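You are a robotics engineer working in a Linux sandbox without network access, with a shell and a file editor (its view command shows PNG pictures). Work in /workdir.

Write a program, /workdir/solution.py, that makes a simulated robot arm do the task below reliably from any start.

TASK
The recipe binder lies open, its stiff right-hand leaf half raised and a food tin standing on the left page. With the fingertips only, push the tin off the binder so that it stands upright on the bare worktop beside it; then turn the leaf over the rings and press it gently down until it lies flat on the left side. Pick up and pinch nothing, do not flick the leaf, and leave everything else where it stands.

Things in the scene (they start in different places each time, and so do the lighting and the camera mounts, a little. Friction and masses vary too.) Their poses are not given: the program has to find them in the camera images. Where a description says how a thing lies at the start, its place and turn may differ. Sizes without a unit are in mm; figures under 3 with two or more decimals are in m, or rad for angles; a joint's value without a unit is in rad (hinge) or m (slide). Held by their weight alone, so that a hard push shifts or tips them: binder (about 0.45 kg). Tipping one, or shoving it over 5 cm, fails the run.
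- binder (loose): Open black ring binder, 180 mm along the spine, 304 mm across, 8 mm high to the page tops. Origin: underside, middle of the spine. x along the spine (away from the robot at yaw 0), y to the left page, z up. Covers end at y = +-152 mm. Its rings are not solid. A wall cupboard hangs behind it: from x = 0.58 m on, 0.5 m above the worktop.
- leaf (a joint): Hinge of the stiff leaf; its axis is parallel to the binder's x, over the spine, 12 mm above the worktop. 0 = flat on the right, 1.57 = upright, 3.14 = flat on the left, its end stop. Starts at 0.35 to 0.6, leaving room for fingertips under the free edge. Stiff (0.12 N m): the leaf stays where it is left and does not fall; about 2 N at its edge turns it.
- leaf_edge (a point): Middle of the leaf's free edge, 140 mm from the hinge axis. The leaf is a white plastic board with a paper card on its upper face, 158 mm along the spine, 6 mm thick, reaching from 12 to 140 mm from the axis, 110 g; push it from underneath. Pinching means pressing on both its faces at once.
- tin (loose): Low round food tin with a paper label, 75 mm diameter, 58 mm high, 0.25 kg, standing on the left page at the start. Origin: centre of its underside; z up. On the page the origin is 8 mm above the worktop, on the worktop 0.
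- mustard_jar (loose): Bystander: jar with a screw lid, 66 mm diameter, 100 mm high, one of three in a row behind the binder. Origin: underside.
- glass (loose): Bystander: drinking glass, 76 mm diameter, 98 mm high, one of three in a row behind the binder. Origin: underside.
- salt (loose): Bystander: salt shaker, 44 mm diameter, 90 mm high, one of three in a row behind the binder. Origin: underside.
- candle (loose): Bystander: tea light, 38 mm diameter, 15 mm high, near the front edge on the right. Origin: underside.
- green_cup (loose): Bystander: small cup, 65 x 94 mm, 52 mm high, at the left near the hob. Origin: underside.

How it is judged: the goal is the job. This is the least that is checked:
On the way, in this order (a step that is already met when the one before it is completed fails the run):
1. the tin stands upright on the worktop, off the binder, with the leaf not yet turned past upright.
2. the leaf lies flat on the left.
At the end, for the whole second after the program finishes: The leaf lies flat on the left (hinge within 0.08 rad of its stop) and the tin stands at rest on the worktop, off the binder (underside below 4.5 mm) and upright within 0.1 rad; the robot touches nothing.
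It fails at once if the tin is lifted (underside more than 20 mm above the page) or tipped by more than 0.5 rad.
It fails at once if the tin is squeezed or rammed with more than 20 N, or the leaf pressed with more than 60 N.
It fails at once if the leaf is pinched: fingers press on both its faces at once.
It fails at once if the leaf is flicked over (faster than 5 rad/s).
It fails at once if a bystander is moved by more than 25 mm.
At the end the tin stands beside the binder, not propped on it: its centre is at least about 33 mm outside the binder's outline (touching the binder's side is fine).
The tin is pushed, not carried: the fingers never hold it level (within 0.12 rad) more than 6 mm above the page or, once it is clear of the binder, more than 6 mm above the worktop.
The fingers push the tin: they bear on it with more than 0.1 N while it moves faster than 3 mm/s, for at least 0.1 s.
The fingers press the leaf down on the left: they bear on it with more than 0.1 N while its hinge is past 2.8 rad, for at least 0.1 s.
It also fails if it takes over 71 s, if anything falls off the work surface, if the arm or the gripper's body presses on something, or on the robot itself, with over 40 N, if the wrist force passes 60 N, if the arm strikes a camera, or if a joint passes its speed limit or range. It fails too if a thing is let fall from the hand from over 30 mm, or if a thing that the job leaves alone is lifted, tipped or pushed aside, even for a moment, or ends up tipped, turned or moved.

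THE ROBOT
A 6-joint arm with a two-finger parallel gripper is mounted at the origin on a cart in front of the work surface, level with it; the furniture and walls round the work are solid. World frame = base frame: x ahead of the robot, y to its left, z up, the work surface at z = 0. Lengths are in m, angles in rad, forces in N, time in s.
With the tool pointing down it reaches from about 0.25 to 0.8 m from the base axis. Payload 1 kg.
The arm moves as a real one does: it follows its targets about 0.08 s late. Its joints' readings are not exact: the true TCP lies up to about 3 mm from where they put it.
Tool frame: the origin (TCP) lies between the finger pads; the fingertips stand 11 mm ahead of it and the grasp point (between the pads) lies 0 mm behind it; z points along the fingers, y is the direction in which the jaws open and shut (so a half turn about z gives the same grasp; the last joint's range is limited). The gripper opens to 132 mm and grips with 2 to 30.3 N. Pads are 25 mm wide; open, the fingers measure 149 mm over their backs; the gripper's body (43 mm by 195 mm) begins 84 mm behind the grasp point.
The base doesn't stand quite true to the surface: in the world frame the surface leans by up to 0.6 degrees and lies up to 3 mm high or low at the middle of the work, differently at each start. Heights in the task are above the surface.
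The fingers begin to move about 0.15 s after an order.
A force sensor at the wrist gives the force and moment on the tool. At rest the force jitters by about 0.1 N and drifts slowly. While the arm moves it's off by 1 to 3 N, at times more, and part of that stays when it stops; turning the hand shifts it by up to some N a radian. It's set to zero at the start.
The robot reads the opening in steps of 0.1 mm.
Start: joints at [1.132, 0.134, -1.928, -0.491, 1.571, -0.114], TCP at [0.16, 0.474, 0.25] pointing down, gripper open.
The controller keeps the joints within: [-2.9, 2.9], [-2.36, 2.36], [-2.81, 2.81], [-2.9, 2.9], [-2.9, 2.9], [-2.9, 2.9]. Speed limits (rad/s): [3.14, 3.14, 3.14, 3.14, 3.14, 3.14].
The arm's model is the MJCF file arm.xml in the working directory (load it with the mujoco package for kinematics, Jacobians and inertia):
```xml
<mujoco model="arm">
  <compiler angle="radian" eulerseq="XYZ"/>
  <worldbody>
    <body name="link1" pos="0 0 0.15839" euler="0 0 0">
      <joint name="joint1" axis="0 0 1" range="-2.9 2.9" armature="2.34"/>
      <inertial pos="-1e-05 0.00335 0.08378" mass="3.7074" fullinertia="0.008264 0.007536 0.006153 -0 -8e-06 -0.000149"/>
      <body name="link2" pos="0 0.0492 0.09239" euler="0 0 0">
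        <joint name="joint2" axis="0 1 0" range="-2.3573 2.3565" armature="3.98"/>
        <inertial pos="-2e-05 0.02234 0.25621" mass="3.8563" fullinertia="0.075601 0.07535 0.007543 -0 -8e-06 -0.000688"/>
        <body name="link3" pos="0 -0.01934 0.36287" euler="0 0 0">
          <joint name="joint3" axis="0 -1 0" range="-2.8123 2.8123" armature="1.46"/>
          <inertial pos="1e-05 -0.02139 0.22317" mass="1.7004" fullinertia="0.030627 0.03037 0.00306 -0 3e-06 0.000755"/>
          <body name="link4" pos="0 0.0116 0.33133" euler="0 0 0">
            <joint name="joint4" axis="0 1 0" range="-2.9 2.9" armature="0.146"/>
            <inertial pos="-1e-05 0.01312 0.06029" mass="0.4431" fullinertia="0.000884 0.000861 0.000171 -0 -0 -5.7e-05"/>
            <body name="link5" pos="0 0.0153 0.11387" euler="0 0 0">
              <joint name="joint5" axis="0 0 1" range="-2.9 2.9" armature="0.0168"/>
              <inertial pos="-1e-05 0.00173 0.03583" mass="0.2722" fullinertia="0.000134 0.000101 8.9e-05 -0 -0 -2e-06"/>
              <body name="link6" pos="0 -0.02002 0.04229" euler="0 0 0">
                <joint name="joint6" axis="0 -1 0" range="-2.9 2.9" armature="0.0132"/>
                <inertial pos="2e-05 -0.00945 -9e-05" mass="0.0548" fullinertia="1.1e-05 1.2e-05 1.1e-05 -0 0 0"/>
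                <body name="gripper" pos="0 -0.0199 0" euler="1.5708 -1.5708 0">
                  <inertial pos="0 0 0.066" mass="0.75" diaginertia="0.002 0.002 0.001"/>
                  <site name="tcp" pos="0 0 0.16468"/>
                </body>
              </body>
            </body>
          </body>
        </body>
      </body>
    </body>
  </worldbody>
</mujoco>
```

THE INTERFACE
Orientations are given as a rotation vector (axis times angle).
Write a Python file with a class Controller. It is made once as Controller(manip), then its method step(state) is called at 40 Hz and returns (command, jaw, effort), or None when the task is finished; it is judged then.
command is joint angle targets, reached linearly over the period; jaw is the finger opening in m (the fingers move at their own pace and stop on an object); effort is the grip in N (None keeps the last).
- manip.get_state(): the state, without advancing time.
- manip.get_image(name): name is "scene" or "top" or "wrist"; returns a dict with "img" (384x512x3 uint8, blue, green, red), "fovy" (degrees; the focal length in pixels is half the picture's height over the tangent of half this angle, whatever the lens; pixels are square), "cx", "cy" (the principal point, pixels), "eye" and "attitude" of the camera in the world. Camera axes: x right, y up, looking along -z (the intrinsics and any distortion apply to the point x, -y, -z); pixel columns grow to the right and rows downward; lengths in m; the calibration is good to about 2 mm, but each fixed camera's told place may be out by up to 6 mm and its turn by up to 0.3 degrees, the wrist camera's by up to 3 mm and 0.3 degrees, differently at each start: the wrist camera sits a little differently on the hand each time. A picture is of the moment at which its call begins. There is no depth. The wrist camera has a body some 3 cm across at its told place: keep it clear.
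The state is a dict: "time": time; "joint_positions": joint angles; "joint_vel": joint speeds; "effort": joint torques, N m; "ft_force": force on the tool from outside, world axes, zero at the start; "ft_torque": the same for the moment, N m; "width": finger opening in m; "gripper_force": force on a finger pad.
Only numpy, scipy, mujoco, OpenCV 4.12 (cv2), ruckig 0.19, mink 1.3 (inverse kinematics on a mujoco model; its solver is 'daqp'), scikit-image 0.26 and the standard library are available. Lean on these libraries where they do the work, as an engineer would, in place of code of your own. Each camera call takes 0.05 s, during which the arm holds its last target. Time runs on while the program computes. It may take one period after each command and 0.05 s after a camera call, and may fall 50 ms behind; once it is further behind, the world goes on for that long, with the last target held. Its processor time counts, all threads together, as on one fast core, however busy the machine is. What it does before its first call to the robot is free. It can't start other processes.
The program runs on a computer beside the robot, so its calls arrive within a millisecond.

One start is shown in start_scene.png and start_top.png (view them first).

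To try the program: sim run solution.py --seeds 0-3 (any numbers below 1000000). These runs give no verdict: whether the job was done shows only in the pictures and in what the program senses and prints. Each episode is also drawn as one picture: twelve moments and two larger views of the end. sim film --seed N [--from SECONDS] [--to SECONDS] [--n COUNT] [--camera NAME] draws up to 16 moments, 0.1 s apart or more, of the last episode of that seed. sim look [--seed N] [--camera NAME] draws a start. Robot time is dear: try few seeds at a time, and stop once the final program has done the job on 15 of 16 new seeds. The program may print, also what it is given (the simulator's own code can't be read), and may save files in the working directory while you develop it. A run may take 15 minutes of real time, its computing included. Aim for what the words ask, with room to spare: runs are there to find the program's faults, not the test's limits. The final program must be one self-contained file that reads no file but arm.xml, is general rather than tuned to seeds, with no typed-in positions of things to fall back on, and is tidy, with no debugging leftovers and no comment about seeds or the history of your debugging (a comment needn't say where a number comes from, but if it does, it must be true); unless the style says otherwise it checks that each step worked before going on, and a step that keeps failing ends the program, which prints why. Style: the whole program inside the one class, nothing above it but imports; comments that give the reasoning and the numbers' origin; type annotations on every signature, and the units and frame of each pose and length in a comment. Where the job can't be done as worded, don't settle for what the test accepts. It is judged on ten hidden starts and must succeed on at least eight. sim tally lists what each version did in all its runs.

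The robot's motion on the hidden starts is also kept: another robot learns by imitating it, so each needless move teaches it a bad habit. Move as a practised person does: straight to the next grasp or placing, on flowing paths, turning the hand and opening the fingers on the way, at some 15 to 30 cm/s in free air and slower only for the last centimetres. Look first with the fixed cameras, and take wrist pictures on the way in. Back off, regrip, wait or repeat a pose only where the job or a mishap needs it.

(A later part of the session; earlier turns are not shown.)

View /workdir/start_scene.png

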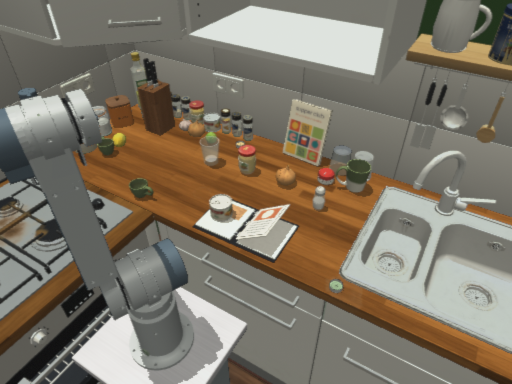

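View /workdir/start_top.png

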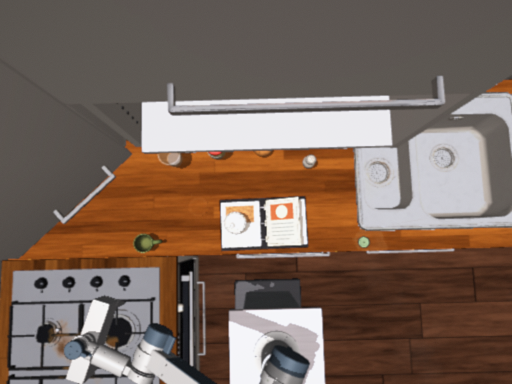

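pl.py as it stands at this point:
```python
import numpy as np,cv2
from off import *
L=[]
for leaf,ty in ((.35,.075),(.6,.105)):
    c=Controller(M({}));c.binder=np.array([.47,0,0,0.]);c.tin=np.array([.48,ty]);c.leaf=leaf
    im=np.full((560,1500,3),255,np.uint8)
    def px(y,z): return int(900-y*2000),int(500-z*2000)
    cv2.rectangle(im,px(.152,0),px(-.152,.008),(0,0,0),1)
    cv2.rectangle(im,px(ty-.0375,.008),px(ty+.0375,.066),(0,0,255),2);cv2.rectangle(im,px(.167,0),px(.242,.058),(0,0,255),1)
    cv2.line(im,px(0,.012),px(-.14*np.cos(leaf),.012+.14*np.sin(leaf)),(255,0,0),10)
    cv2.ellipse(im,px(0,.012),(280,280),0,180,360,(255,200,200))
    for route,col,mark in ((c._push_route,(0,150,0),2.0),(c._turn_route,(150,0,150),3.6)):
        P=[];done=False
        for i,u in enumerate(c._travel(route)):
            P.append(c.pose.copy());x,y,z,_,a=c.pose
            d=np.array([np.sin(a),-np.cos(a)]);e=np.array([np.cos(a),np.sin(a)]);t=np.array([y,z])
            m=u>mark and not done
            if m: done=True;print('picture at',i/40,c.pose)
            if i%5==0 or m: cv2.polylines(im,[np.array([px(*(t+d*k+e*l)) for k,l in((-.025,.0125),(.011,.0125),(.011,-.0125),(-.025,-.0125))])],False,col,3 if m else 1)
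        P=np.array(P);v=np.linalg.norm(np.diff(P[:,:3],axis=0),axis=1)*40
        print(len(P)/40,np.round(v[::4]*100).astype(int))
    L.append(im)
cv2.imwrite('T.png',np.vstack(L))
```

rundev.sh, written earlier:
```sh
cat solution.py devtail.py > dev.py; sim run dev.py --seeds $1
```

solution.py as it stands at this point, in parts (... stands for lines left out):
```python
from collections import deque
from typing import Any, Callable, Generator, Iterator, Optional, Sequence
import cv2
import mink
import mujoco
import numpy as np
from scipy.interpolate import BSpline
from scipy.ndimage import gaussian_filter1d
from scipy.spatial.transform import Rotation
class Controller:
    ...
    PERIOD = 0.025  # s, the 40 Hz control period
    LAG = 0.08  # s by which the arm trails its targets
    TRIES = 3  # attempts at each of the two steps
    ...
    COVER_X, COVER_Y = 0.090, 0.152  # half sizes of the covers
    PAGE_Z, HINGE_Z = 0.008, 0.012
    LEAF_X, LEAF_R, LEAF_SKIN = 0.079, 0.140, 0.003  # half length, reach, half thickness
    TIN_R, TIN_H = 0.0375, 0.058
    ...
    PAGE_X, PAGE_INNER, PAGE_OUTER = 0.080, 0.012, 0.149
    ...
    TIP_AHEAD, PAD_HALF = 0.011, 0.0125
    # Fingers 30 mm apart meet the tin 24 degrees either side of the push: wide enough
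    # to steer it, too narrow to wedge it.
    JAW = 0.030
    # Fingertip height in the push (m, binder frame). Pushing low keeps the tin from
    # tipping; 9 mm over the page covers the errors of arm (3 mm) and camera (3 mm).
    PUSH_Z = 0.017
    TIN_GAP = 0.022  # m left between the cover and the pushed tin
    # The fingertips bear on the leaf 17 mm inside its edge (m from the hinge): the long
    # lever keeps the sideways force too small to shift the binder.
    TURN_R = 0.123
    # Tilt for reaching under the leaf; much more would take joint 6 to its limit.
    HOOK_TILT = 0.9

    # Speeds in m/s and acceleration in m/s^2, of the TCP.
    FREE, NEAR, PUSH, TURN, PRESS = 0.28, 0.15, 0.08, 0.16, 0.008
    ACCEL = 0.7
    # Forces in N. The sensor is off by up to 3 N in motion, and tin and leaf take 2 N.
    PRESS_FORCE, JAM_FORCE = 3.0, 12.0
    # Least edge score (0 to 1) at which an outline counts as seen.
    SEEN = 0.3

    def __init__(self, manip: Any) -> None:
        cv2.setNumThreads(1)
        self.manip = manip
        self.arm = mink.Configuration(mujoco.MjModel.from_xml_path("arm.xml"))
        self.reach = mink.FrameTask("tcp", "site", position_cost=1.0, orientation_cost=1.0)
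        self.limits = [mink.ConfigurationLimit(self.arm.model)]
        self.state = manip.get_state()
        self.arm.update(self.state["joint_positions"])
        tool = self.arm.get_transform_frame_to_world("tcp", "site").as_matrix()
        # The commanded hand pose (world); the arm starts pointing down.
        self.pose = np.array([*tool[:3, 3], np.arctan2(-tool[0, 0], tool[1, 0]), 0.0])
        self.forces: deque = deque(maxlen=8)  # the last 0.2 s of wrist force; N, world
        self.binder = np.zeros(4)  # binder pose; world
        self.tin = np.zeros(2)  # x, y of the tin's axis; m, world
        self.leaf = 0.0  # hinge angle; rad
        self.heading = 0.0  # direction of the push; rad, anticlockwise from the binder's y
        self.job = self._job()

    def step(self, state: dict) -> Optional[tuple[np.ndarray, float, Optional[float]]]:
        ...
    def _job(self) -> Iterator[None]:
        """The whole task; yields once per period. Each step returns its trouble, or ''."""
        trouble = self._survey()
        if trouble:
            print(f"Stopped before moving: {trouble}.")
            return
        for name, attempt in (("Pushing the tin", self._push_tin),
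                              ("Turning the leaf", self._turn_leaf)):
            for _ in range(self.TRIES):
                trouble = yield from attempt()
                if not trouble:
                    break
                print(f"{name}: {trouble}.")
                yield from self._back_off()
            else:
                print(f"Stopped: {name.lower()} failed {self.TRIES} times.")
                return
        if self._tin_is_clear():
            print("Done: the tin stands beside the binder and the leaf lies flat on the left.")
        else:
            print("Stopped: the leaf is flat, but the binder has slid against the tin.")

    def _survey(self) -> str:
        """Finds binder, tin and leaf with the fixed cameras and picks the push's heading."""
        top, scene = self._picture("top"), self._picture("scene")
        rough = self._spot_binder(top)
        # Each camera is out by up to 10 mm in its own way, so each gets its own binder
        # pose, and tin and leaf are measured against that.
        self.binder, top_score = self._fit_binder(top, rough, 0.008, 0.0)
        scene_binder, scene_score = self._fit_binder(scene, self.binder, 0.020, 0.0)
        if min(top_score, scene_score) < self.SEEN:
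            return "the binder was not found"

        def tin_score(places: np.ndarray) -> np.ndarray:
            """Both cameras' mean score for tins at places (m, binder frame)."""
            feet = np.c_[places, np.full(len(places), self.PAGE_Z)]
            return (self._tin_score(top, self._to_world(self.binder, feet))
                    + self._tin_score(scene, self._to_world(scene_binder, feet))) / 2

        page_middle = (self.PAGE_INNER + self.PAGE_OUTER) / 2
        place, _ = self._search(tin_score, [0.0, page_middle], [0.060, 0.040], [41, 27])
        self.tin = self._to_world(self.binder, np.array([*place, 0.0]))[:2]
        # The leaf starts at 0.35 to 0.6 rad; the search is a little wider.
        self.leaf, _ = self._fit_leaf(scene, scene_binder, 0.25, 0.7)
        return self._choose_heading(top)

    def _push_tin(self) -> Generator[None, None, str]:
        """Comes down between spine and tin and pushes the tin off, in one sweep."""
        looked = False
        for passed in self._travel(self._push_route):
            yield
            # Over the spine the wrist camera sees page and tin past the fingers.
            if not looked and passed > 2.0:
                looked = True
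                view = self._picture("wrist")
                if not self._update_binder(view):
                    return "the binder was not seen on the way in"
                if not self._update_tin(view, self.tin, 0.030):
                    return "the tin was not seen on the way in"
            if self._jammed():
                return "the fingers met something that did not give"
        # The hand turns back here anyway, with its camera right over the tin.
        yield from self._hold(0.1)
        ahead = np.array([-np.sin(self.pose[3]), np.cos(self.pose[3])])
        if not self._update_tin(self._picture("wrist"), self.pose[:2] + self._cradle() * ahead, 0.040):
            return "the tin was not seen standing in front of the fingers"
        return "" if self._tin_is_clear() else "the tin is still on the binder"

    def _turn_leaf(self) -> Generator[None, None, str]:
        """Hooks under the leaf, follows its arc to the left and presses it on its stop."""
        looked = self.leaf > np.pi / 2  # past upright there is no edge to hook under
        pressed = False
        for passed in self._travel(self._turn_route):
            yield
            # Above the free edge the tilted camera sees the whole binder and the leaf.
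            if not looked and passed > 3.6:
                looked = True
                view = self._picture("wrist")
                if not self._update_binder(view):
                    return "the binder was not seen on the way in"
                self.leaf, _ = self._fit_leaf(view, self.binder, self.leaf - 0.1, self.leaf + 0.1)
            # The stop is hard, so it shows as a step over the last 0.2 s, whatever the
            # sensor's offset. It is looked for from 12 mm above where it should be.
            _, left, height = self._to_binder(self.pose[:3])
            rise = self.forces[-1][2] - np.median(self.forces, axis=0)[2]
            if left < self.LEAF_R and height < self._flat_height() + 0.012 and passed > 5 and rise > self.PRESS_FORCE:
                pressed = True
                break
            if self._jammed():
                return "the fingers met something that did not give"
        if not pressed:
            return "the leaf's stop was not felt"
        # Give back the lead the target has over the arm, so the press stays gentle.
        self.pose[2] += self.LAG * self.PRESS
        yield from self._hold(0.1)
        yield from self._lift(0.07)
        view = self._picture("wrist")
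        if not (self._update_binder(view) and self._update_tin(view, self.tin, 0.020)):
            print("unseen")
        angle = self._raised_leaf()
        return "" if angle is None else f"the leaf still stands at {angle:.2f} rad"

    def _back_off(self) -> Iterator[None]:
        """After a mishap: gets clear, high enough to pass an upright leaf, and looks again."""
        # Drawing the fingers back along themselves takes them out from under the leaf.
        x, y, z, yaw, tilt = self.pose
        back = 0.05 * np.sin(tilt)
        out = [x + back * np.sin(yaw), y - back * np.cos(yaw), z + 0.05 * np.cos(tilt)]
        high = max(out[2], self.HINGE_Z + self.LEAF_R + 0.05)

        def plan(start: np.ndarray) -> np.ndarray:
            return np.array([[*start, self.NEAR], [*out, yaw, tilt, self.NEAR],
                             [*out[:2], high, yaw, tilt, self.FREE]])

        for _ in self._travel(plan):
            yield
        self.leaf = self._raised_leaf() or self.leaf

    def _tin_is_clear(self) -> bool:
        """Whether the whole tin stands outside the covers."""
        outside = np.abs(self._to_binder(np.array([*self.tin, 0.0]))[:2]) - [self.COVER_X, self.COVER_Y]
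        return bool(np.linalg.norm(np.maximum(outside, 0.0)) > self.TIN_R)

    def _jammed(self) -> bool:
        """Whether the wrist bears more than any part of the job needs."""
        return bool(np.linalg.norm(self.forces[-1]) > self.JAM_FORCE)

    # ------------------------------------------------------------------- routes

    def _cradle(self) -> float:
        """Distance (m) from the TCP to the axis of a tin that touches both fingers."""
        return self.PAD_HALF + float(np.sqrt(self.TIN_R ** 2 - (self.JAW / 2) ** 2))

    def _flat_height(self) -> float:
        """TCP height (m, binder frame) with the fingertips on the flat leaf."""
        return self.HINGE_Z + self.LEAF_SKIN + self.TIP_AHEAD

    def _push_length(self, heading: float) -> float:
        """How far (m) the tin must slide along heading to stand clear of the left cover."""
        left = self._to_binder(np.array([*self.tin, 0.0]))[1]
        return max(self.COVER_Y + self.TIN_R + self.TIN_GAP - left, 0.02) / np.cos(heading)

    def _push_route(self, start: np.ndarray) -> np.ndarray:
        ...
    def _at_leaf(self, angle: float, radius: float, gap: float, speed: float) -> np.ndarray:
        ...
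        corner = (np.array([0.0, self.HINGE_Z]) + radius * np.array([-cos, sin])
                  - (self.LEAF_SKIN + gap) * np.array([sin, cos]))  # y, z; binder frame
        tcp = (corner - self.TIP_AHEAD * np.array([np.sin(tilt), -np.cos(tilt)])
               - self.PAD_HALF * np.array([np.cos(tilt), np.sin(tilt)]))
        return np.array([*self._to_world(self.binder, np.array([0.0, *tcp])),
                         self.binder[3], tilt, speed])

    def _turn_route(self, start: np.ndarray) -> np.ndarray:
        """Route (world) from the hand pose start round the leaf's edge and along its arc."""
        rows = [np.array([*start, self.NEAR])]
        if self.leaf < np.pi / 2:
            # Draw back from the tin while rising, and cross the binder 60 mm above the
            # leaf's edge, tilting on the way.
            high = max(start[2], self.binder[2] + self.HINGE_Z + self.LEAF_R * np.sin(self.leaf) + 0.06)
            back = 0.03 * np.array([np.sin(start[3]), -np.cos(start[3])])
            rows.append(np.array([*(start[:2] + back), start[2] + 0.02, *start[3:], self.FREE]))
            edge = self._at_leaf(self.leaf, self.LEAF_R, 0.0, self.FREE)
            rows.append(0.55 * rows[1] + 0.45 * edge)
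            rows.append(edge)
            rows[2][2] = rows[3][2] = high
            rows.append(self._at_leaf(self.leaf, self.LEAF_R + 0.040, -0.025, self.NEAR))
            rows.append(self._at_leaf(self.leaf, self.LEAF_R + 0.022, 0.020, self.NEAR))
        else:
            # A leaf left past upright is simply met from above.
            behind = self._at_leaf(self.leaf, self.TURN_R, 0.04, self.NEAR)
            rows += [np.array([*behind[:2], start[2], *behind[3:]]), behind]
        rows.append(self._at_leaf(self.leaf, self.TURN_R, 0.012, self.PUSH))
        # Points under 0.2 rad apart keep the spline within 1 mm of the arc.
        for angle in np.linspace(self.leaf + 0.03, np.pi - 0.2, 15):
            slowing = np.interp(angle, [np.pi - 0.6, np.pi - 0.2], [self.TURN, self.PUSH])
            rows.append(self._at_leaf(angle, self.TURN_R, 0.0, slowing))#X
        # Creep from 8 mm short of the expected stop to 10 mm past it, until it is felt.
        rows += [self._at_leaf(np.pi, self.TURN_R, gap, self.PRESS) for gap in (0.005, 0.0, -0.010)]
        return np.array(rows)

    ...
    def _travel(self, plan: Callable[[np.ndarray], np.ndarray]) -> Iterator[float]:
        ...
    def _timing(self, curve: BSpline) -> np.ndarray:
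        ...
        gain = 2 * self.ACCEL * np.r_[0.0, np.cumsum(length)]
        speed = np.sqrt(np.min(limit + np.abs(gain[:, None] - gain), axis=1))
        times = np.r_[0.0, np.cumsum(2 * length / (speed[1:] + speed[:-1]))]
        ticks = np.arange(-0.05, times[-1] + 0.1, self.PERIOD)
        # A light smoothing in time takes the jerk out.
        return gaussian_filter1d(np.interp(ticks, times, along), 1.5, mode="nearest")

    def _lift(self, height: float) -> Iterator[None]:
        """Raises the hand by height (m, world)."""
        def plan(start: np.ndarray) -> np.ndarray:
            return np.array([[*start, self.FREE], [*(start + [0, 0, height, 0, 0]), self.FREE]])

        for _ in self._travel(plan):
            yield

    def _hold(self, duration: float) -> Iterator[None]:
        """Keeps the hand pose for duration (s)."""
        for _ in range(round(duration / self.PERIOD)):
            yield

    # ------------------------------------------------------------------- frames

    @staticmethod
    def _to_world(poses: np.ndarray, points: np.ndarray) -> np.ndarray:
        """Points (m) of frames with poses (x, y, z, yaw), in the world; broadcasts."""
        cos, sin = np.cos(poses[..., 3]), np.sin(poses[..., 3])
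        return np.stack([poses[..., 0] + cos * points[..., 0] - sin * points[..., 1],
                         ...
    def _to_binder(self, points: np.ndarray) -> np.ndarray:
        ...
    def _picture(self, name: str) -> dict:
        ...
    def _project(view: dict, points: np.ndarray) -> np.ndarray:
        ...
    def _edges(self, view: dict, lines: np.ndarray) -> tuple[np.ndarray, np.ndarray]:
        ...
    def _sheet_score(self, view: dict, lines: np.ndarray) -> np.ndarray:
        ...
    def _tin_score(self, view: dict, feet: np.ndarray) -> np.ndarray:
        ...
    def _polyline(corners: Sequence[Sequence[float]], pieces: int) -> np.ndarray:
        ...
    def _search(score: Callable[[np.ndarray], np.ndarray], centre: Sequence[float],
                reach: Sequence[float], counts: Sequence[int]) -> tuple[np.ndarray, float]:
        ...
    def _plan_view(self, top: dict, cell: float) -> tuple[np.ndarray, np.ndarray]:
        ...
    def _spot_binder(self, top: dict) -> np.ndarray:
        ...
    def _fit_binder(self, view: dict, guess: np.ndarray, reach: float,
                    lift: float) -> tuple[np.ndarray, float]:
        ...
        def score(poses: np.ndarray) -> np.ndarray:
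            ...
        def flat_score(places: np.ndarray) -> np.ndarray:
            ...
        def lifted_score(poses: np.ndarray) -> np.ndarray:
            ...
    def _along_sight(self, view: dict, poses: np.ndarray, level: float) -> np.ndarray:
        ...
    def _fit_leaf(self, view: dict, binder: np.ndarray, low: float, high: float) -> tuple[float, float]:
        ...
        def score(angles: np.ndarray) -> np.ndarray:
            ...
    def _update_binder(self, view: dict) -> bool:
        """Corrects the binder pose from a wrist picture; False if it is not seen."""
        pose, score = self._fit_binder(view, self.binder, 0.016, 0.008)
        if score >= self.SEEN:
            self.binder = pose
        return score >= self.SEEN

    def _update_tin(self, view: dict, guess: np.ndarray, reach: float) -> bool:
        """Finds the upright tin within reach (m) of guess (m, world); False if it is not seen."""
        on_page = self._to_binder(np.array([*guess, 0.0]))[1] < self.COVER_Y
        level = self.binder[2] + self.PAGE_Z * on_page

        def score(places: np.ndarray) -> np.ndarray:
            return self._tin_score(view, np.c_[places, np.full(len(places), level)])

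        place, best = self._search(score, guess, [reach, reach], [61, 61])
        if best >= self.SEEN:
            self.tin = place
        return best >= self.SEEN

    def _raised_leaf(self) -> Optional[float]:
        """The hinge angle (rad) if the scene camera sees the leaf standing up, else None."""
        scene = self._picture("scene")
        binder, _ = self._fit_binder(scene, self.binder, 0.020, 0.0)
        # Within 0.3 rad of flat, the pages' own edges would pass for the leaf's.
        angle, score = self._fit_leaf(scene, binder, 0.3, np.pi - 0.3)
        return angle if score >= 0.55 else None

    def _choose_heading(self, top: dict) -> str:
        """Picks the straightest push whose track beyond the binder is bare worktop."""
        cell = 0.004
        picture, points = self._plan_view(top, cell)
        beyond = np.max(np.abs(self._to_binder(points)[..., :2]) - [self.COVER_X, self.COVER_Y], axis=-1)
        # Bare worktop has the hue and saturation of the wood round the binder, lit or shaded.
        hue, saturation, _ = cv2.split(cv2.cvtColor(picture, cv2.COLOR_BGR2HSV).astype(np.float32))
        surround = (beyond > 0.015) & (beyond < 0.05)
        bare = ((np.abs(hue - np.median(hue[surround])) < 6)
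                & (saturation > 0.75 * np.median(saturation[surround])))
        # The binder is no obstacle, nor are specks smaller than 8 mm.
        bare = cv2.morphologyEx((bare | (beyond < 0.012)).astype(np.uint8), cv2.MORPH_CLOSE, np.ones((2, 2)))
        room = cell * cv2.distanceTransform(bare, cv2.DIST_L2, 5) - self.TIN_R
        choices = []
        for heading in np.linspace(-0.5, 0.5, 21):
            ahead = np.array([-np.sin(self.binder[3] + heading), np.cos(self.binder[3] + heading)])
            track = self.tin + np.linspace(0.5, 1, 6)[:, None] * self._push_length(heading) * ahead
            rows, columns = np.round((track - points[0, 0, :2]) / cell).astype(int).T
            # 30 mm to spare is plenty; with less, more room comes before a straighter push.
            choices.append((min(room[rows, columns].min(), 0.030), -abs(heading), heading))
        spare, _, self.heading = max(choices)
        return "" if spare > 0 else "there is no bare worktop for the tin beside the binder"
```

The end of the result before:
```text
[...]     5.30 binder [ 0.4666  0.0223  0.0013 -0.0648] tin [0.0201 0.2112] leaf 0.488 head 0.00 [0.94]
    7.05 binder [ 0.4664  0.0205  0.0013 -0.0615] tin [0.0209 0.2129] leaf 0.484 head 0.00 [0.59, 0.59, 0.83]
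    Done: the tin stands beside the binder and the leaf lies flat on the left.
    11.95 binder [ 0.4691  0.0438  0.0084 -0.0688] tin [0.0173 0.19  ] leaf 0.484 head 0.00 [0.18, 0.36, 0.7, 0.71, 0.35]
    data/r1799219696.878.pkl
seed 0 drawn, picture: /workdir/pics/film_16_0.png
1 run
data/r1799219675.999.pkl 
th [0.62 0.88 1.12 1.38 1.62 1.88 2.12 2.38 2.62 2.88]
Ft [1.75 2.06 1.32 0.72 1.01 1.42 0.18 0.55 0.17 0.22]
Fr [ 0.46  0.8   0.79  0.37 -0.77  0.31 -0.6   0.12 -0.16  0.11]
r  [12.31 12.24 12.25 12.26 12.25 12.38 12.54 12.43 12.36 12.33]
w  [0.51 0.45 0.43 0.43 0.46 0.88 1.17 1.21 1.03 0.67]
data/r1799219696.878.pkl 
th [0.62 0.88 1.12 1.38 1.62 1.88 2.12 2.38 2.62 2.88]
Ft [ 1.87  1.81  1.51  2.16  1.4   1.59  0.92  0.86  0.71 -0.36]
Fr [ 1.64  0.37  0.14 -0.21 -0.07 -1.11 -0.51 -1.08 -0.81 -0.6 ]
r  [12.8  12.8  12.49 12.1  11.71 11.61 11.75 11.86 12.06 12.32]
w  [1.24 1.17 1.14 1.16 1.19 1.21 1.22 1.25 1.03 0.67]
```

```bash
cd /workdir; cat > toy.py <<'E'
import mujoco,numpy as np,itertools
def model(mub,muf,damp,mass,imp,fl=.12):
    return mujoco.MjModel.from_xml_string(f'''<mujoco><option timestep="0.002" cone="elliptic" impratio="{imp}" integrator="implicitfast"/>
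<default><geom solref="0.006 1"/></default><worldbody><geom type="plane" size="1 1 1" friction="{mub}"/>
<body><freejoint/><geom type="box" size=".09 .152 .004" pos="0 0 .004" mass="{mass}" friction="{mub}"/>
<body pos="0 0 .012"><joint axis="-1 0 0" range="0 180" frictionloss="{fl}" damping="{damp}" solreffriction="0.004 1" solimpfriction="0.99 0.999 0.001"/><geom type="box" size=".079 .064 .003" pos="0 -.076 0" mass=".11" friction="{muf}"/></body></body>
<body><joint name="y" type="slide" axis="0 1 0"/><joint name="z" type="slide" axis="0 0 1"/><joint name="a" axis="1 0 0" armature=".05"/><inertial pos="0 0 0" mass="5" diaginertia=".01 .01 .01"/>
<geom type="box" size=".004 .0125 .04" pos=".019 -.0125 .04" friction="{muf}"/><geom type="box" size=".004 .0125 .04" pos="-.019 -.0125 .04" friction="{muf}"/></body></worldbody>
<actuator><position joint="y" kp="20000" kv="500"/><position joint="z" kp="20000" kv="500"/><position joint="a" kp="300" kv="8"/></actuator></mujoco>''')
def run(m,rf,wf,th0=.49,dy=0,dz=0,trace=False):
    d=mujoco.MjData(m);d.qpos[7]=th0;th=th0-.08;first=True;out=[]
    while th<2.6:
        a=np.interp(th,[.8,np.pi-.15],[.9,0]);r=rf(th);s,c=np.sin(th),np.cos(th)
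        # finger body origin = leading corner; geoms extend to -y (local)
        q=[-r*c-.003*s+dy,.012+r*s-.003*c+dz,a]
        if first: d.qpos[8:]=q;first=False
        d.ctrl[:]=q;d.qfrc_applied[8]=5*9.81
        mujoco.mj_step(m,d);th+=wf(th)*.002;out.append((th,d.qpos[1],d.qpos[2]))
    o=np.array(out)
    if trace: return np.interp(np.arange(.6,2.1,.2),o[:,0],o[:,1]*1e3).round(1)
    return o[np.abs(o[:,1]).argmax(),1]*1e3 if d.qpos[7]>2.3 else 99
if __name__=='__main__':
  for mub,muf,damp,imp in itertools.product((.2,.25,.3,.35,.4),(.6,1.),(.005,.04),(10,)):
    m=model(mub,muf,damp,.34,imp)
    print(mub,muf,damp,imp,np.round([run(m,lambda t:.123,lambda t:1.2),run(m,lambda t:.1225,lambda t:.45 if t<1.8 else 1.2),run(m,lambda t:np.interp(t,[.9,1.9,3],[.128,.112,.124]),lambda t:1.2)],1),run(m,lambda t:.123,lambda t:1.2,trace=True))
E
time python toy.py
```

```text
0.2 0.6 0.005 10 [99 99 99] [ 0.   0.1  0.4  5.8 22.2 45.2 66.1 85.2]
0.2 0.6 0.04 10 [99 99 99] [0.000e+00 1.000e-01 3.600e+00 1.840e+01 4.000e+01 6.260e+01 8.380e+01
 1.027e+02]
0.2 1.0 0.005 10 [99 99 99] [ 0.   0.   0.2  1.4  9.8 30.3 51.6 70.4]
0.2 1.0 0.04 10 [99 99 99] [ 0.   0.1  0.3  4.9 21.4 44.2 65.4 84.1]
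0.25 0.6 0.005 10 [41.5 34.1 99. ] [ 0.   0.   0.2  1.4  8.6 21.8 35.4 41.4]
0.25 0.6 0.04 10 [99 99 99] [ 0.   0.1  1.3 10.1 26.9 47.7 67.9 86. ]
0.25 1.0 0.005 10 [24.3 23.3 99. ] [ 0.   0.   0.2  0.9  6.1 16.9 24.2 24.2]
0.25 1.0 0.04 10 [99 99 99] [ 0.   0.   0.3  3.  14.9 34.3 53.5 70.4]
0.3 0.6 0.005 10 [ 0.6  0.1 18.4] [0.  0.  0.2 0.4 0.5 0.5 0.6 0.6]
0.3 0.6 0.04 10 [99.   5.2 99. ] [ 0.   0.1  0.4  4.6 15.5 29.5 41.1 46.1]
0.3 1.0 0.005 10 [ 0.5  0.1 23.1] [0.  0.  0.1 0.3 0.4 0.5 0.5 0.5]
0.3 1.0 0.04 10 [31.8  1.9 99. ] [ 0.   0.   0.2  2.2 10.4 23.5 31.3 31.6]
0.35 0.6 0.005 10 [0.2 0.1 1.7] [0.  0.  0.1 0.2 0.2 0.2 0.2 0.2]
0.35 0.6 0.04 10 [11.5  0.1 25.1] [ 0.   0.   0.3  2.9  8.9 11.4 11.4 11.5]
0.35 1.0 0.005 10 [0.1 0.  4. ] [0.  0.  0.  0.1 0.1 0.1 0.1 0.1]
0.35 1.0 0.04 10 [ 8.9  0.1 25.9] [0.  0.  0.2 1.7 6.6 8.8 8.8 8.8]
0.4 0.6 0.005 10 [0.  0.1 0.1] [0. 0. 0. 0. 0. 0. 0. 0.]
0.4 0.6 0.04 10 [1.6 0.1 6.6] [0.  0.  0.2 1.2 1.6 1.6 1.6 1.6]
0.4 1.0 0.005 10 [0.  0.  0.5] [-0. -0.  0.  0.  0.  0.  0.  0.]
0.4 1.0 0.04 10 [0.5 0.1 9.6] [0.  0.  0.1 0.4 0.4 0.5 0.5 0.5]

real	0m3.099s
user	0m3.379s
sys	0m0.016s
```

```bash
cd /workdir; cat > toy2.py <<'E'
from toy import *
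from multiprocessing import Pool
cases=[(mub,muf,damp) for mub,muf,damp in ((.2,1,.005),(.23,1,.005),(.27,1,.005),(.27,.6,.005),(.27,1,.02),(.33,1,.04),(.45,1,.02))]
def ev(p):
    r0,r1,tc,sl,w=p;res=[]
    for c in cases:
        m=model(*c,.34,10)
        res.append(max(abs(run(m,lambda t:np.interp(t,[.5,tc,2.1,3],[r0,r1,r1-sl*(2.1-tc),.12]),lambda t:w if .9<t<1.9 else 1.2,dy=dy,dz=dz)) for dy,dz in ((.002,.002),(-.002,-.002),(.002,-.002),(-.002,.002))))
    return p,np.round(res,1)
P=[(r1-o,r1,tc,sl,w) for r1 in (.130,) for o in (0,.006) for tc in (1.2,1.35,1.5) for sl in (.006,.012,.022) for w in (.6,1.1)]+[(.123,.123,1.3,0,1.2),(.13,.13,1.3,0,.6)]
with Pool(4) as p:
    for a,b in sorted(p.map(ev,P),key=lambda x:x[1].sum()): print(np.round(a,3),b)
E
time python toy2.py
```

```text
[0.124 0.13  1.35  0.012 1.1  ] [99.  17.2  0.5  0.4  7.8  4.1  0.1]
[0.124 0.13  1.35  0.022 1.1  ] [99.  17.7  0.5  0.5  7.4  5.3  0.1]
[0.124 0.13  1.35  0.006 1.1  ] [99.  19.2  0.4  0.4  9.3  4.3  0.1]
[0.124 0.13  1.35  0.012 0.6  ] [99.  35.   0.5  0.5  1.9  0.5  0. ]
[0.124 0.13  1.5   0.022 0.6  ] [99.  30.   0.6  0.5  6.5  1.5  0. ]
[0.124 0.13  1.5   0.022 1.1  ] [99.  19.2  0.9  0.4 10.9  7.9  0.1]
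[0.124 0.13  1.35  0.006 0.6  ] [99.  36.1  0.5  0.5  1.9  0.5  0. ]
[0.124 0.13  1.5   0.012 1.1  ] [99.  20.2  0.9  0.4 11.2  7.9  0. ]
[0.124 0.13  1.35  0.022 0.6  ] [99.  35.5  0.6  0.5  3.1  2.3  0. ]
[0.124 0.13  1.5   0.006 1.1  ] [99.  22.2  0.9  0.4 12.4  7.9  0. ]
[0.124 0.13  1.5   0.012 0.6  ] [99.  35.6  0.6  0.5  6.3  0.8  0. ]
[0.124 0.13  1.5   0.006 0.6  ] [99.  37.8  0.6  0.5  6.3  0.8  0. ]
[0.124 0.13  1.2   0.006 0.6  ] [99.  99.   7.8  7.  17.5  0.8  0.1]
[0.124 0.13  1.2   0.006 1.1  ] [99.  99.   4.9  4.4 20.1  6.   0.1]
[0.124 0.13  1.2   0.012 1.1  ] [99.  99.   7.6  5.  24.   6.4  0.1]
[0.124 0.13  1.2   0.012 0.6  ] [99.  99.  11.9  9.1 21.4  1.3  0.1]
[0.124 0.13  1.2   0.022 0.6  ] [99.  99.  17.  11.7 24.9  4.3  0.1]
[0.124 0.13  1.2   0.022 1.1  ] [99.  99.  14.  10.  40.8  9.   0.1]
[0.13 0.13 1.3  0.   0.6 ] [99.  99.  21.4 30.2 32.2 10.9  1.3]
[0.13  0.13  1.5   0.006 0.6  ] [99.  99.  21.4 30.3 32.4 10.9  1.3]
[0.13  0.13  1.5   0.022 0.6  ] [99.  99.  21.6 30.7 32.3 11.   1.3]
[0.13  0.13  1.5   0.012 0.6  ] [99.  99.  21.5 30.4 32.7 11.   1.3]
[0.13  0.13  1.35  0.006 0.6  ] [99.  99.  22.4 30.9 32.8 11.   1.3]
[0.13  0.13  1.5   0.006 1.1  ] [99.  99.  22.6 21.5 41.  17.2  1.3]
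[0.13  0.13  1.35  0.012 0.6  ] [99.  99.  23.3 32.6 36.6 11.   1.3]
[0.13  0.13  1.5   0.012 1.1  ] [99.  99.  22.7 21.6 41.9 17.3  1.3]
[0.13  0.13  1.2   0.006 0.6  ] [99.  99.  26.8 32.8 36.4 11.4  1.3]
[0.13  0.13  1.2   0.012 0.6  ] [99.  99.  31.8 36.1 41.6 11.6  1.3]
[0.13  0.13  1.5   0.022 1.1  ] [99.  99.  22.8 21.7 99.  17.5  1.3]
[0.13  0.13  1.35  0.006 1.1  ] [99.  99.  24.2 22.8 99.  17.3  1.3]
[0.13  0.13  1.35  0.012 1.1  ] [99.  99.  27.2 24.7 99.  17.5  1.3]
[0.13  0.13  1.2   0.006 1.1  ] [99.  99.  26.8 24.7 99.  19.3  1.3]
[0.13  0.13  1.35  0.022 1.1  ] [99.  99.  30.7 27.2 99.  17.9  1.3]
[0.13  0.13  1.35  0.022 0.6  ] [99.  99.  27.9 99.  40.3 11.2  1.3]
[0.13  0.13  1.2   0.012 1.1  ] [99.  99.  39.5 36.1 99.  22.   1.3]
[0.123 0.123 1.3   0.    1.2  ] [99.  99.  37.7 39.2 99.  26.1  1.6]
[0.13  0.13  1.2   0.022 0.6  ] [99.  99.  99.  99.  99.  13.3  1.3]
[0.13  0.13  1.2   0.022 1.1  ] [99.  99.  99.  99.  99.  29.2  1.3]

real	0m11.555s
user	0m41.425s
sys	0m0.044s
```

```bash
cd /workdir; cat > toy3.py <<'E'
from toy import *
from multiprocessing import Pool
cases=[(.21,1,.005),(.23,1,.005),(.25,1,.005),(.27,.6,.005),(.25,1,.02),(.27,1,.02),(.33,1,.04),(.45,1,.02)]
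def ev(p):
    t0,o,tc,sl,w=p;res=[];r1=.131
    T=np.linspace(0,3.2,321);from scipy.ndimage import gaussian_filter1d as g
    Rr=g(np.interp(T,[t0,tc,2.0],[r1-o,r1,r1-sl]),6)
    for c in cases:
        m=model(*c,.34,10)
        res.append(max(abs(run(m,lambda t:np.interp(t,T,Rr),lambda t:w if .9<t<1.9 else 1.2,dy=dy,dz=dz)) for dy,dz in ((.002,.002),(-.002,-.002),(.002,-.002),(-.002,.002))))
    return p,np.round(res,1)
P=list(itertools.product((.6,.9),(.006,.009,.013),(1.35,1.42,1.5),(.008,.014),(.7,1.)))
with Pool(4) as p:
    for a,b in sorted(p.map(ev,P),key=lambda x:x[1].sum())[:36]: print(np.round(a,3),b)
E
time python toy3.py
```

```text
[0.6   0.006 1.42  0.014 1.   ] [99.  15.5  1.7  0.4 22.5  6.4  2.9  0.1]
[0.6   0.006 1.42  0.008 1.   ] [99.  16.8  1.8  0.4 24.4  6.8  3.1  0.1]
[0.6   0.009 1.42  0.014 1.   ] [99.  16.8  2.2  0.5 24.   7.   3.6  0.1]
[0.6   0.009 1.35  0.008 1.   ] [99.  18.8  1.5  0.5 25.1  6.   2.4  0.1]
[0.6   0.006 1.42  0.014 0.7  ] [99.  29.9  1.7  0.5 19.3  2.9  0.9  0.1]
[0.6   0.009 1.42  0.008 1.   ] [99.  18.1  2.4  0.5 24.7  7.5  3.8  0.1]
[0.6   0.013 1.35  0.014 1.   ] [99.  19.5  1.9  0.6 25.9  6.4  2.8  0.1]
[0.6   0.013 1.35  0.008 1.   ] [99.  19.1  1.8  0.6 25.8  7.   2.9  0.1]
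[0.9   0.006 1.42  0.014 1.   ] [99.  17.4  2.5  2.  24.4  6.9  3.9  1.1]
[0.6   0.006 1.35  0.008 1.   ] [99.  24.7  1.7  0.4 24.   5.6  2.   0.1]
[0.6   0.006 1.5   0.014 1.   ] [99.  18.3  3.1  0.4 24.9  8.   4.2  0.1]
[0.6   0.009 1.35  0.014 1.   ] [99.  23.   2.1  0.5 25.3  5.9  2.2  0.1]
[0.6   0.009 1.35  0.008 0.7  ] [99.  32.1  1.6  0.5 21.9  2.5  0.7  0.1]
[0.6   0.006 1.42  0.008 0.7  ] [99.  32.2  1.8  0.4 20.9  3.3  0.8  0.1]
[0.6   0.009 1.42  0.014 0.7  ] [99.  31.7  2.2  0.6 20.2  3.6  1.1  0.1]
[0.6   0.006 1.5   0.014 0.7  ] [99.  29.8  3.3  0.5 20.6  5.2  1.2  0.1]
[0.6   0.006 1.35  0.014 1.   ] [99.  25.3  3.2  0.5 24.2  5.6  1.9  0.1]
[0.6   0.006 1.35  0.008 0.7  ] [99.  32.2  2.2  0.5 23.8  2.   0.6  0.1]
[0.6   0.013 1.42  0.014 1.   ] [99.  19.   2.8  0.6 26.2  8.3  4.7  0.1]
[0.6   0.006 1.5   0.008 1.   ] [99.  18.8  3.4  0.4 25.8  8.8  4.7  0.1]
[0.6   0.009 1.35  0.014 0.7  ] [99.  35.   2.6  0.6 20.5  2.5  0.8  0.1]
[0.9   0.006 1.42  0.008 1.   ] [99.  19.8  2.5  2.  25.2  7.5  4.   1.1]
[0.9   0.006 1.35  0.008 1.   ] [99.  20.8  3.   2.  26.5  6.3  2.7  1.1]
[0.9   0.009 1.35  0.008 1.   ] [99.  19.9  2.6  1.8 27.2  7.1  3.2  0.9]
[0.6   0.009 1.42  0.008 0.7  ] [99.  33.5  2.5  0.5 21.8  4.1  1.   0.1]
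[0.9   0.009 1.35  0.014 1.   ] [99.  21.8  3.2  1.8 26.2  7.   3.1  0.9]
[0.9   0.006 1.42  0.014 0.7  ] [99.  32.5  2.4  2.1 20.1  4.1  2.   1.1]
[0.6   0.013 1.35  0.014 0.7  ] [99.  35.6  2.   0.7 22.5  2.8  0.9  0.1]
[0.6   0.013 1.42  0.014 0.7  ] [99.  32.9  3.1  0.7 21.8  4.9  1.2  0.1]
[0.6   0.013 1.42  0.008 1.   ] [99.  20.9  3.1  0.6 26.4  9.1  5.2  0.1]
[0.6   0.006 1.5   0.008 0.7  ] [99.  31.8  3.6  0.4 23.1  5.2  1.3  0.1]
[0.6   0.013 1.35  0.008 0.7  ] [99.  34.8  1.8  0.6 24.4  3.1  0.8  0.1]
[0.9   0.009 1.42  0.014 1.   ] [99.  19.6  3.   1.8 27.1  8.9  4.6  1. ]
[0.6   0.013 1.42  0.008 0.7  ] [99.  33.   3.4  0.6 24.8  5.1  1.2  0.1]
[0.9   0.009 1.35  0.008 0.7  ] [99.  35.1  2.5  1.8 22.9  3.4  1.8  0.9]
[0.9   0.006 1.42  0.008 0.7  ] [99.  32.4  2.8  2.  24.2  4.2  2.   1.1]

real	0m30.332s
user	1m47.348s
sys	0m0.180s
```

```bash
cd /workdir; python - <<'E'
s=open('solution.py').read()
def rep(a,b):
    global s
    assert s.count(a)==1,a
    s=s.replace(a,b)
def between(a,b,new):
    global s
    i=s.index(a);j=s.index(b,i);s=s[:i]+new+s[j:]
between("    # The fingertips bear on the leaf 17","    # Tilt for reaching",'''    # Where the fingertips bear on the leaf: hinge angles (rad) and distances from the
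    # hinge (m). Even this near the 140 mm edge, the push is about enough to slide the
    # binder, so the fingertips' friction is made to hold it: slipping outward while the
    # leaf rises pulls the binder back, slipping inward round upright presses it down.
    # In a rigid-body model with binder friction 0.25 to 0.3, 1.4 rad was the best switch.
    TURN_ANGLES, TURN_RADII = (0.55, 1.4, 2.0), (0.123, 0.131, 0.118)
''')
rep("0.28, 0.15, 0.08, 0.16, 0.008","0.28, 0.15, 0.08, 0.14, 0.008")
between("    # Least edge score","    def __init__",'''    # Least edge scores (0 to 1) that count as seen. Part of the pages is always hidden;
    # a tin or leaf that is really there scores 0.65 or more, clutter under 0.4.
    PAGES_SEEN, THING_SEEN = 0.3, 0.5

''')
rep('''        self.tin = np.zeros(2)''','''        self.scene_binder = np.zeros(4)  # the same as the scene camera first saw it
        self.scene_error = np.zeros(4)  # that less the true pose, once the wrist has looked
        self.tin = np.zeros(2)''')
between("        if self._tin_is_clear():\n            print(\"Done","    def _survey",'''        print("Done: the tin stands beside the binder and the leaf lies flat on the left.")

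''')
rep("        scene_binder, scene_score = self","        self.scene_binder, scene_score = self")
rep("< self.SEEN:\n            return \"the binder was not found\"","< self.PAGES_SEEN:\n            return \"the binder was not found\"")
rep("self._to_world(scene_binder, feet)","self._to_world(self.scene_binder, feet)")
rep("        place, _ = self._search(tin_score, [0.0, page_middle], [0.060, 0.040], [41, 27])\n",
'''        place, score = self._search(tin_score, [0.0, page_middle], [0.060, 0.040], [41, 27])
        if score < self.THING_SEEN:
            return "the tin was not found on the left page"
''')
rep("self._fit_leaf(scene, scene_binder, 0.25","self._fit_leaf(scene, self.scene_binder, 0.25")
between("    def _push_tin","    def _tin_is_clear",'''    def _push_tin(self) -> Generator[None, None, str]:
        """Comes down between spine and tin and pushes the tin off, in one sweep."""
        if self._tin_is_clear():
            return ""
        looked = False
        for passed in self._travel(self._push_route):
            yield
            # Over the spine the wrist camera sees page and tin past the fingers.
            if not looked and passed > 2.0:
                looked = True
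                view = self._picture("wrist")
                if self._update_binder(view):
                    self.scene_error = self.scene_binder - self.binder
                self._update_tin(view, self.tin, 0.030)
            if self._jammed():
                return "the fingers met something that did not give"
        # The hand turns back here anyway, with its camera right over the tin.
        if not self._update_tin(self._picture("wrist"), self._cradled_tin(), 0.030):
            return "the tin was not seen standing in front of the fingers"
        return "" if self._tin_is_clear() else "the tin is still on the binder"

    def _turn_leaf(self) -> Generator[None, None, str]:
        """Hooks under the leaf, follows its arc to the left and presses it on its stop."""
        looked = self.leaf > np.pi / 2  # past upright there is no edge to hook under
        for passed in self._travel(self._turn_route):
            yield
            # Above the free edge the tilted camera sees the whole binder and the leaf.
            if not looked and passed > 3.6:
                looked = True
                view = self._picture("wrist")
                self._update_binder(view)
                angle, score = self._fit_leaf(view, self.binder, self.leaf - 0.1, self.leaf + 0.1)
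                if score >= self.THING_SEEN:
                    self.leaf = angle
            if looked and self._on_stop():
                break
            if self._jammed():
                return "the fingers met something that did not give"
        else:
            return "the leaf's stop was not felt"
        # Give back the target's lead over the arm, so that the press stays gentle.
        self.pose[2] += self.LAG * self.PRESS
        for _ in range(4):  # with the lift's soft start, a press of about 0.3 s
            yield
        yield from self._move([self.pose + [0, 0, 0.05, 0, 0]])
        # The bare page would feel much the same, so see that no leaf was left standing.
        return f"the leaf still stands at {self.leaf:.2f} rad" if self._see_raised_leaf() else ""

    def _back_off(self) -> Iterator[None]:
        """After a mishap: gets clear, high enough to pass an upright leaf, and looks again."""
        between = (self.tin + self._cradled_tin()) / 2  # a lost tin is near its track
        # Drawing the fingers back along themselves takes them out from under the leaf.
        yaw, tilt = self.pose[3:]
        out = self.pose + 0.05 * np.array(
            [np.sin(tilt) * np.sin(yaw), -np.sin(tilt) * np.cos(yaw), np.cos(tilt), 0, 0])
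        high = np.array([*out[:2], max(out[2], self.HINGE_Z + self.LEAF_R) + 0.05, yaw, tilt])
        yield from self._move([out, high])
        self._see_raised_leaf()
        if not self._tin_is_clear():
            self._update_tin(self._picture("wrist"), between, 0.080)

''')
rep('''    def _jammed(''','''    def _on_stop(self) -> bool:
        """Whether the fingertips, low over the left page, have just met something hard."""
        _, left, height = self._to_binder(self.pose[:3])
        # The stop shows as a step within the last 0.2 s, whatever the sensor's offset.
        rise = self.forces[-1][2] - np.median(self.forces, axis=0)[2]
        return bool(left > 0 and height < self._flat_height() + 0.012 and rise > self.PRESS_FORCE)

    def _jammed(''')
rep('''    def _flat_height(''','''    def _cradled_tin(self) -> np.ndarray:
        """Where (x, y; m, world) a tin stands that touches both fingers."""
        return self.pose[:2] + self._cradle() * np.array([-np.sin(self.pose[3]), np.cos(self.pose[3])])

    def _flat_height(''')
rep("return max(self.COVER_Y + self.TIN_R + self.TIN_GAP - left, 0.02) / np.cos(heading)","return (self.COVER_Y + self.TIN_R + self.TIN_GAP - left) / np.cos(heading)")
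rep('''    def _turn_route(''','''    def _on_leaf(self, angle: float, gap: float, speed: float) -> np.ndarray:
        """As _at_leaf, at the radius where the fingertips are to bear at that angle (rad)."""
        return self._at_leaf(angle, np.interp(angle, self.TURN_ANGLES, self.TURN_RADII), gap, speed)

    def _turn_route(''')
rep("self._at_leaf(self.leaf, self.TURN_R, 0.04, self.NEAR)","self._on_leaf(self.leaf, 0.04, self.NEAR)")
between("        rows.append(self._at_leaf(self.leaf, self.TURN_R, 0.012","        return np.array(rows)",'''        rows.append(self._on_leaf(self.leaf, 0.012, self.PUSH))
        # Points about 0.12 rad apart keep the spline within 0.5 mm of the arc.
        for angle in np.linspace(self.leaf, np.pi - 0.15, 22):
            speed = np.interp(angle, [np.pi - 0.5, np.pi - 0.15], [self.TURN, self.PUSH])
            rows.append(self._on_leaf(angle, 0.0, speed))
        # Creep from 5 mm short of the expected stop to 10 mm past it, until it is felt.
        rows += [self._on_leaf(np.pi, gap, self.PRESS) for gap in (0.005, 0.0, -0.010)]
''')
between("    def _lift(","    # ------------------------------------------------------------------- frames",'''    def _move(self, poses: Sequence[np.ndarray]) -> Iterator[None]:
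        """Moves in free air past the hand poses (world) and stops at the last."""
        def plan(start: np.ndarray) -> np.ndarray:
            return np.array([[*pose, self.FREE] for pose in (start, *poses)])

        for _ in self._travel(plan):
            yield

''')
s=s.replace('''        if score >= self.SEEN:
            self.binder = pose
        return score >= self.SEEN''','''        if score >= self.PAGES_SEEN:
            self.binder = pose
        return score >= self.PAGES_SEEN''')
rep('''        place, best = self._search(score, guess, [reach, reach], [61, 61])
        if best >= self.SEEN:
            self.tin = place
        return best >= self.SEEN''','''        count = 2 * round(reach / 0.001) + 1  # the rim is about 1 mm wide
        place, best = self._search(score, guess, [reach, reach], [count, count])
        if best >= self.THING_SEEN:
            self.tin = place
        return best >= self.THING_SEEN''')
between("    def _raised_leaf","    def _choose_heading",'''    def _see_raised_leaf(self) -> bool:
        """Whether the scene camera sees the leaf standing up; updates binder and leaf."""
        scene = self._picture("scene")
        binder, score = self._fit_binder(scene, self.binder + self.scene_error, 0.040, 0.0)
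        if score >= self.PAGES_SEEN:
            self.binder = binder - self.scene_error
        # Within 0.3 rad of flat, the pages' own edges would pass for the leaf's.
        angle, score = self._fit_leaf(scene, self.binder + self.scene_error, 0.3, np.pi - 0.3)
        if score >= self.THING_SEEN:
            self.leaf = angle
        return score >= self.THING_SEEN

''')
open('solution.py','w').write(s)
E
grep -n "SEEN\b\|TURN_R\b\|_hold\|_lift" solution.py | grep -v "_SEEN"; python pl.py; sh rundev.sh 0-3
```

```text
picture at 2.45 [0.48   0.0313 0.1351 0.     0.    ]
5.4 [ 0  4 11 18 25 28 28 28 28 28 27 27 27 27 27 26 26 26 25 25 24 23 22 20 17 16 15 15 15 15 15 13  7  6  5  6  7  7  7  7  7  7  8  8  8  8  8  8  8  8  8  8  5  0]
picture at 1.7 [ 0.47   -0.1663  0.0994  0.      0.8973]
7.225 [ 0  4 11 18 23 24 25 26 26 26 25 25 25 25 25 23 17 14 16 15 14 12 11 10  9 13 14 14 14 13 13 13 13 13 13 13 13 13 13 12 12 12 12 12 12 12 12 12 10  9  8  7  5  3  2  1  1  1  1  1  1  1  1  1  1  1
  1  1  1  1  1  0]
picture at 2.375 [0.48   0.0598 0.1337 0.     0.    ]
4.925 [ 0  4 11 18 25 28 28 28 28 27 27 27 27 27 26 26 26 25 25 24 23 22 20 17 17 15 15 15 15 15 13  8  6  6  6  7  7  7  7  8  8  8  8  8  8  8  8  6  1]
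picture at 1.675 [ 0.47   -0.1441  0.1358  0.      0.8958]
6.975 [ 0  4 11 18 23 25 25 26 26 26 25 25 25 25 24 21 15 14 16 15 13 12 11  9 10 14 14 13 13 13 13 13 13 13 13 13 13 12 12 12 12 12 12 12 12 11 10  9  8  6  4  2  2  1  1  1  1  1  1  1  1  1  1  1  1  1
  1  1  1  0]
seed 0: ran (13.25 s)
  peaks (forces smoothed over 0.04 s; joint_speed as a share of its limit): {'wrist_N': 6.69, 'joint_speed': 0.42}
  printed:
    0.00 binder [ 0.4689  0.0244  0.     -0.0617] tin [0.0134 0.0928] leaf 0.488 head 0.00 [0.89, 0.63, 0.82, 0.88]
    2.48 binder [ 0.4666  0.0223  0.0013 -0.0648] tin [0.0188 0.0915] leaf 0.488 head 0.00 [0.47, 0.48, 0.83]
    5.20 binder [ 0.4666  0.0223  0.0013 -0.0648] tin [0.0198 0.2108] leaf 0.488 head 0.00 [0.95]
    6.95 binder [ 0.4666  0.0207  0.0013 -0.0612] tin [0.0205 0.2123] leaf 0.482 head 0.00 [0.59, 0.59, 0.82]
    Done: the tin stands beside the binder and the leaf lies flat on the left.
    11.90 binder [ 0.47    0.0213  0.0013 -0.0837] tin [0.0123 0.2118] leaf 0.482 head 0.00 [0.72, 0.37]
    data/r1799219893.624.pkl
seed 1: ran (13.42 s)
  peaks (forces smoothed over 0.04 s; joint_speed as a share of its limit): {'wrist_N': 7.92, 'joint_speed': 0.44}
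  printed:
    0.00 binder [ 0.4555 -0.0257  0.      0.0709] tin [-0.0057  0.0809] leaf 0.489 head 0.00 [0.9, 0.78, 0.77, 0.81]
    2.58 binder [ 0.4583 -0.0358 -0.0005  0.0673] tin [-0.006   0.0839] leaf 0.489 head 0.00 [0.47, 0.48, 0.75]
    5.45 binder [ 0.4583 -0.0358 -0.0005  0.0673] tin [-0.0074  0.2104] leaf 0.489 head 0.00 [0.99]
    7.20 binder [ 0.4577 -0.0368 -0.0016  0.0673] tin [-0.0067  0.2113] leaf 0.490 head 0.00 [0.58, 0.59, 0.65]
    Done: the tin stands beside the binder and the leaf lies flat on the left.
    12.07 binder [ 0.4622 -0.0355 -0.0016  0.0519] tin [-0.0145  0.2101] leaf 0.490 head 0.00 [0.76, 0.33]
    data/r1799219893.642.pkl
seed 2: ran (13.27 s)
  peaks (forces smoothed over 0.04 s; joint_speed as a share of its limit): {'wrist_N': 6.83, 'joint_speed': 0.41}
  printed:
    0.00 binder [ 0.4853  0.0567  0.     -0.0145] tin [0.0129 0.092 ] leaf 0.421 head 0.00 [0.86, 0.65, 0.91, 0.93]
    2.42 binder [ 0.4822  0.0512 -0.0037 -0.0341] tin [0.0168 0.0922] leaf 0.421 head 0.00 [0.43, 0.48, 0.82]
    5.17 binder [ 0.4822  0.0512 -0.0037 -0.0341] tin [0.0191 0.2089] leaf 0.421 head 0.00 [0.96]
    6.95 binder [ 0.4821  0.0497 -0.002  -0.0401] tin [0.0179 0.2104] leaf 0.416 head 0.00 [0.48, 0.5, 0.85]
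    Done: the tin stands beside the binder and the leaf lies flat on the left.
    11.93 binder [ 0.4857  0.0505 -0.002  -0.0576] tin [0.0107 0.2098] leaf 0.416 head 0.00 [0.74, 0.32]
    data/r1799219893.625.pkl
seed 3: ran (13.6 s)
  peaks (forces smoothed over 0.04 s; joint_speed as a share of its limit): {'wrist_N': 7.78, 'joint_speed': 0.44}
  printed:
    0.00 binder [ 0.4651 -0.0716  0.      0.0855] tin [0.0233 0.0885] leaf 0.539 head 0.00 [0.81, 0.71, 0.8, 0.94]
    2.75 binder [ 0.4655 -0.0678 -0.0057  0.0732] tin [0.0174 0.0865] leaf 0.539 head 0.00 [0.34, 0.48, 0.79]
    5.55 binder [ 0.4655 -0.0678 -0.0057  0.0732] tin [0.019  0.2105] leaf 0.539 head 0.00 [0.88]
    7.30 binder [ 0.465  -0.0689 -0.0044  0.0739] tin [0.0196 0.2116] leaf 0.530 head 0.00 [0.57, 0.58, 0.78]
    Done: the tin stands beside the binder and the leaf lies flat on the left.
    12.25 binder [ 0.4679 -0.0559 -0.0044  0.0659] tin [0.0142 0.199 ] leaf 0.530 head 0.00 [0.72, 0.32]
    data/r1799219893.625.pkl
seed 0 drawn, picture: /workdir/pics/film_20_0.png
seed 1 drawn, picture: /workdir/pics/film_20_1.png
seed 2 drawn, picture: /workdir/pics/film_20_2.png
seed 3 drawn, picture: /workdir/pics/film_20_3.png
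4 run
```

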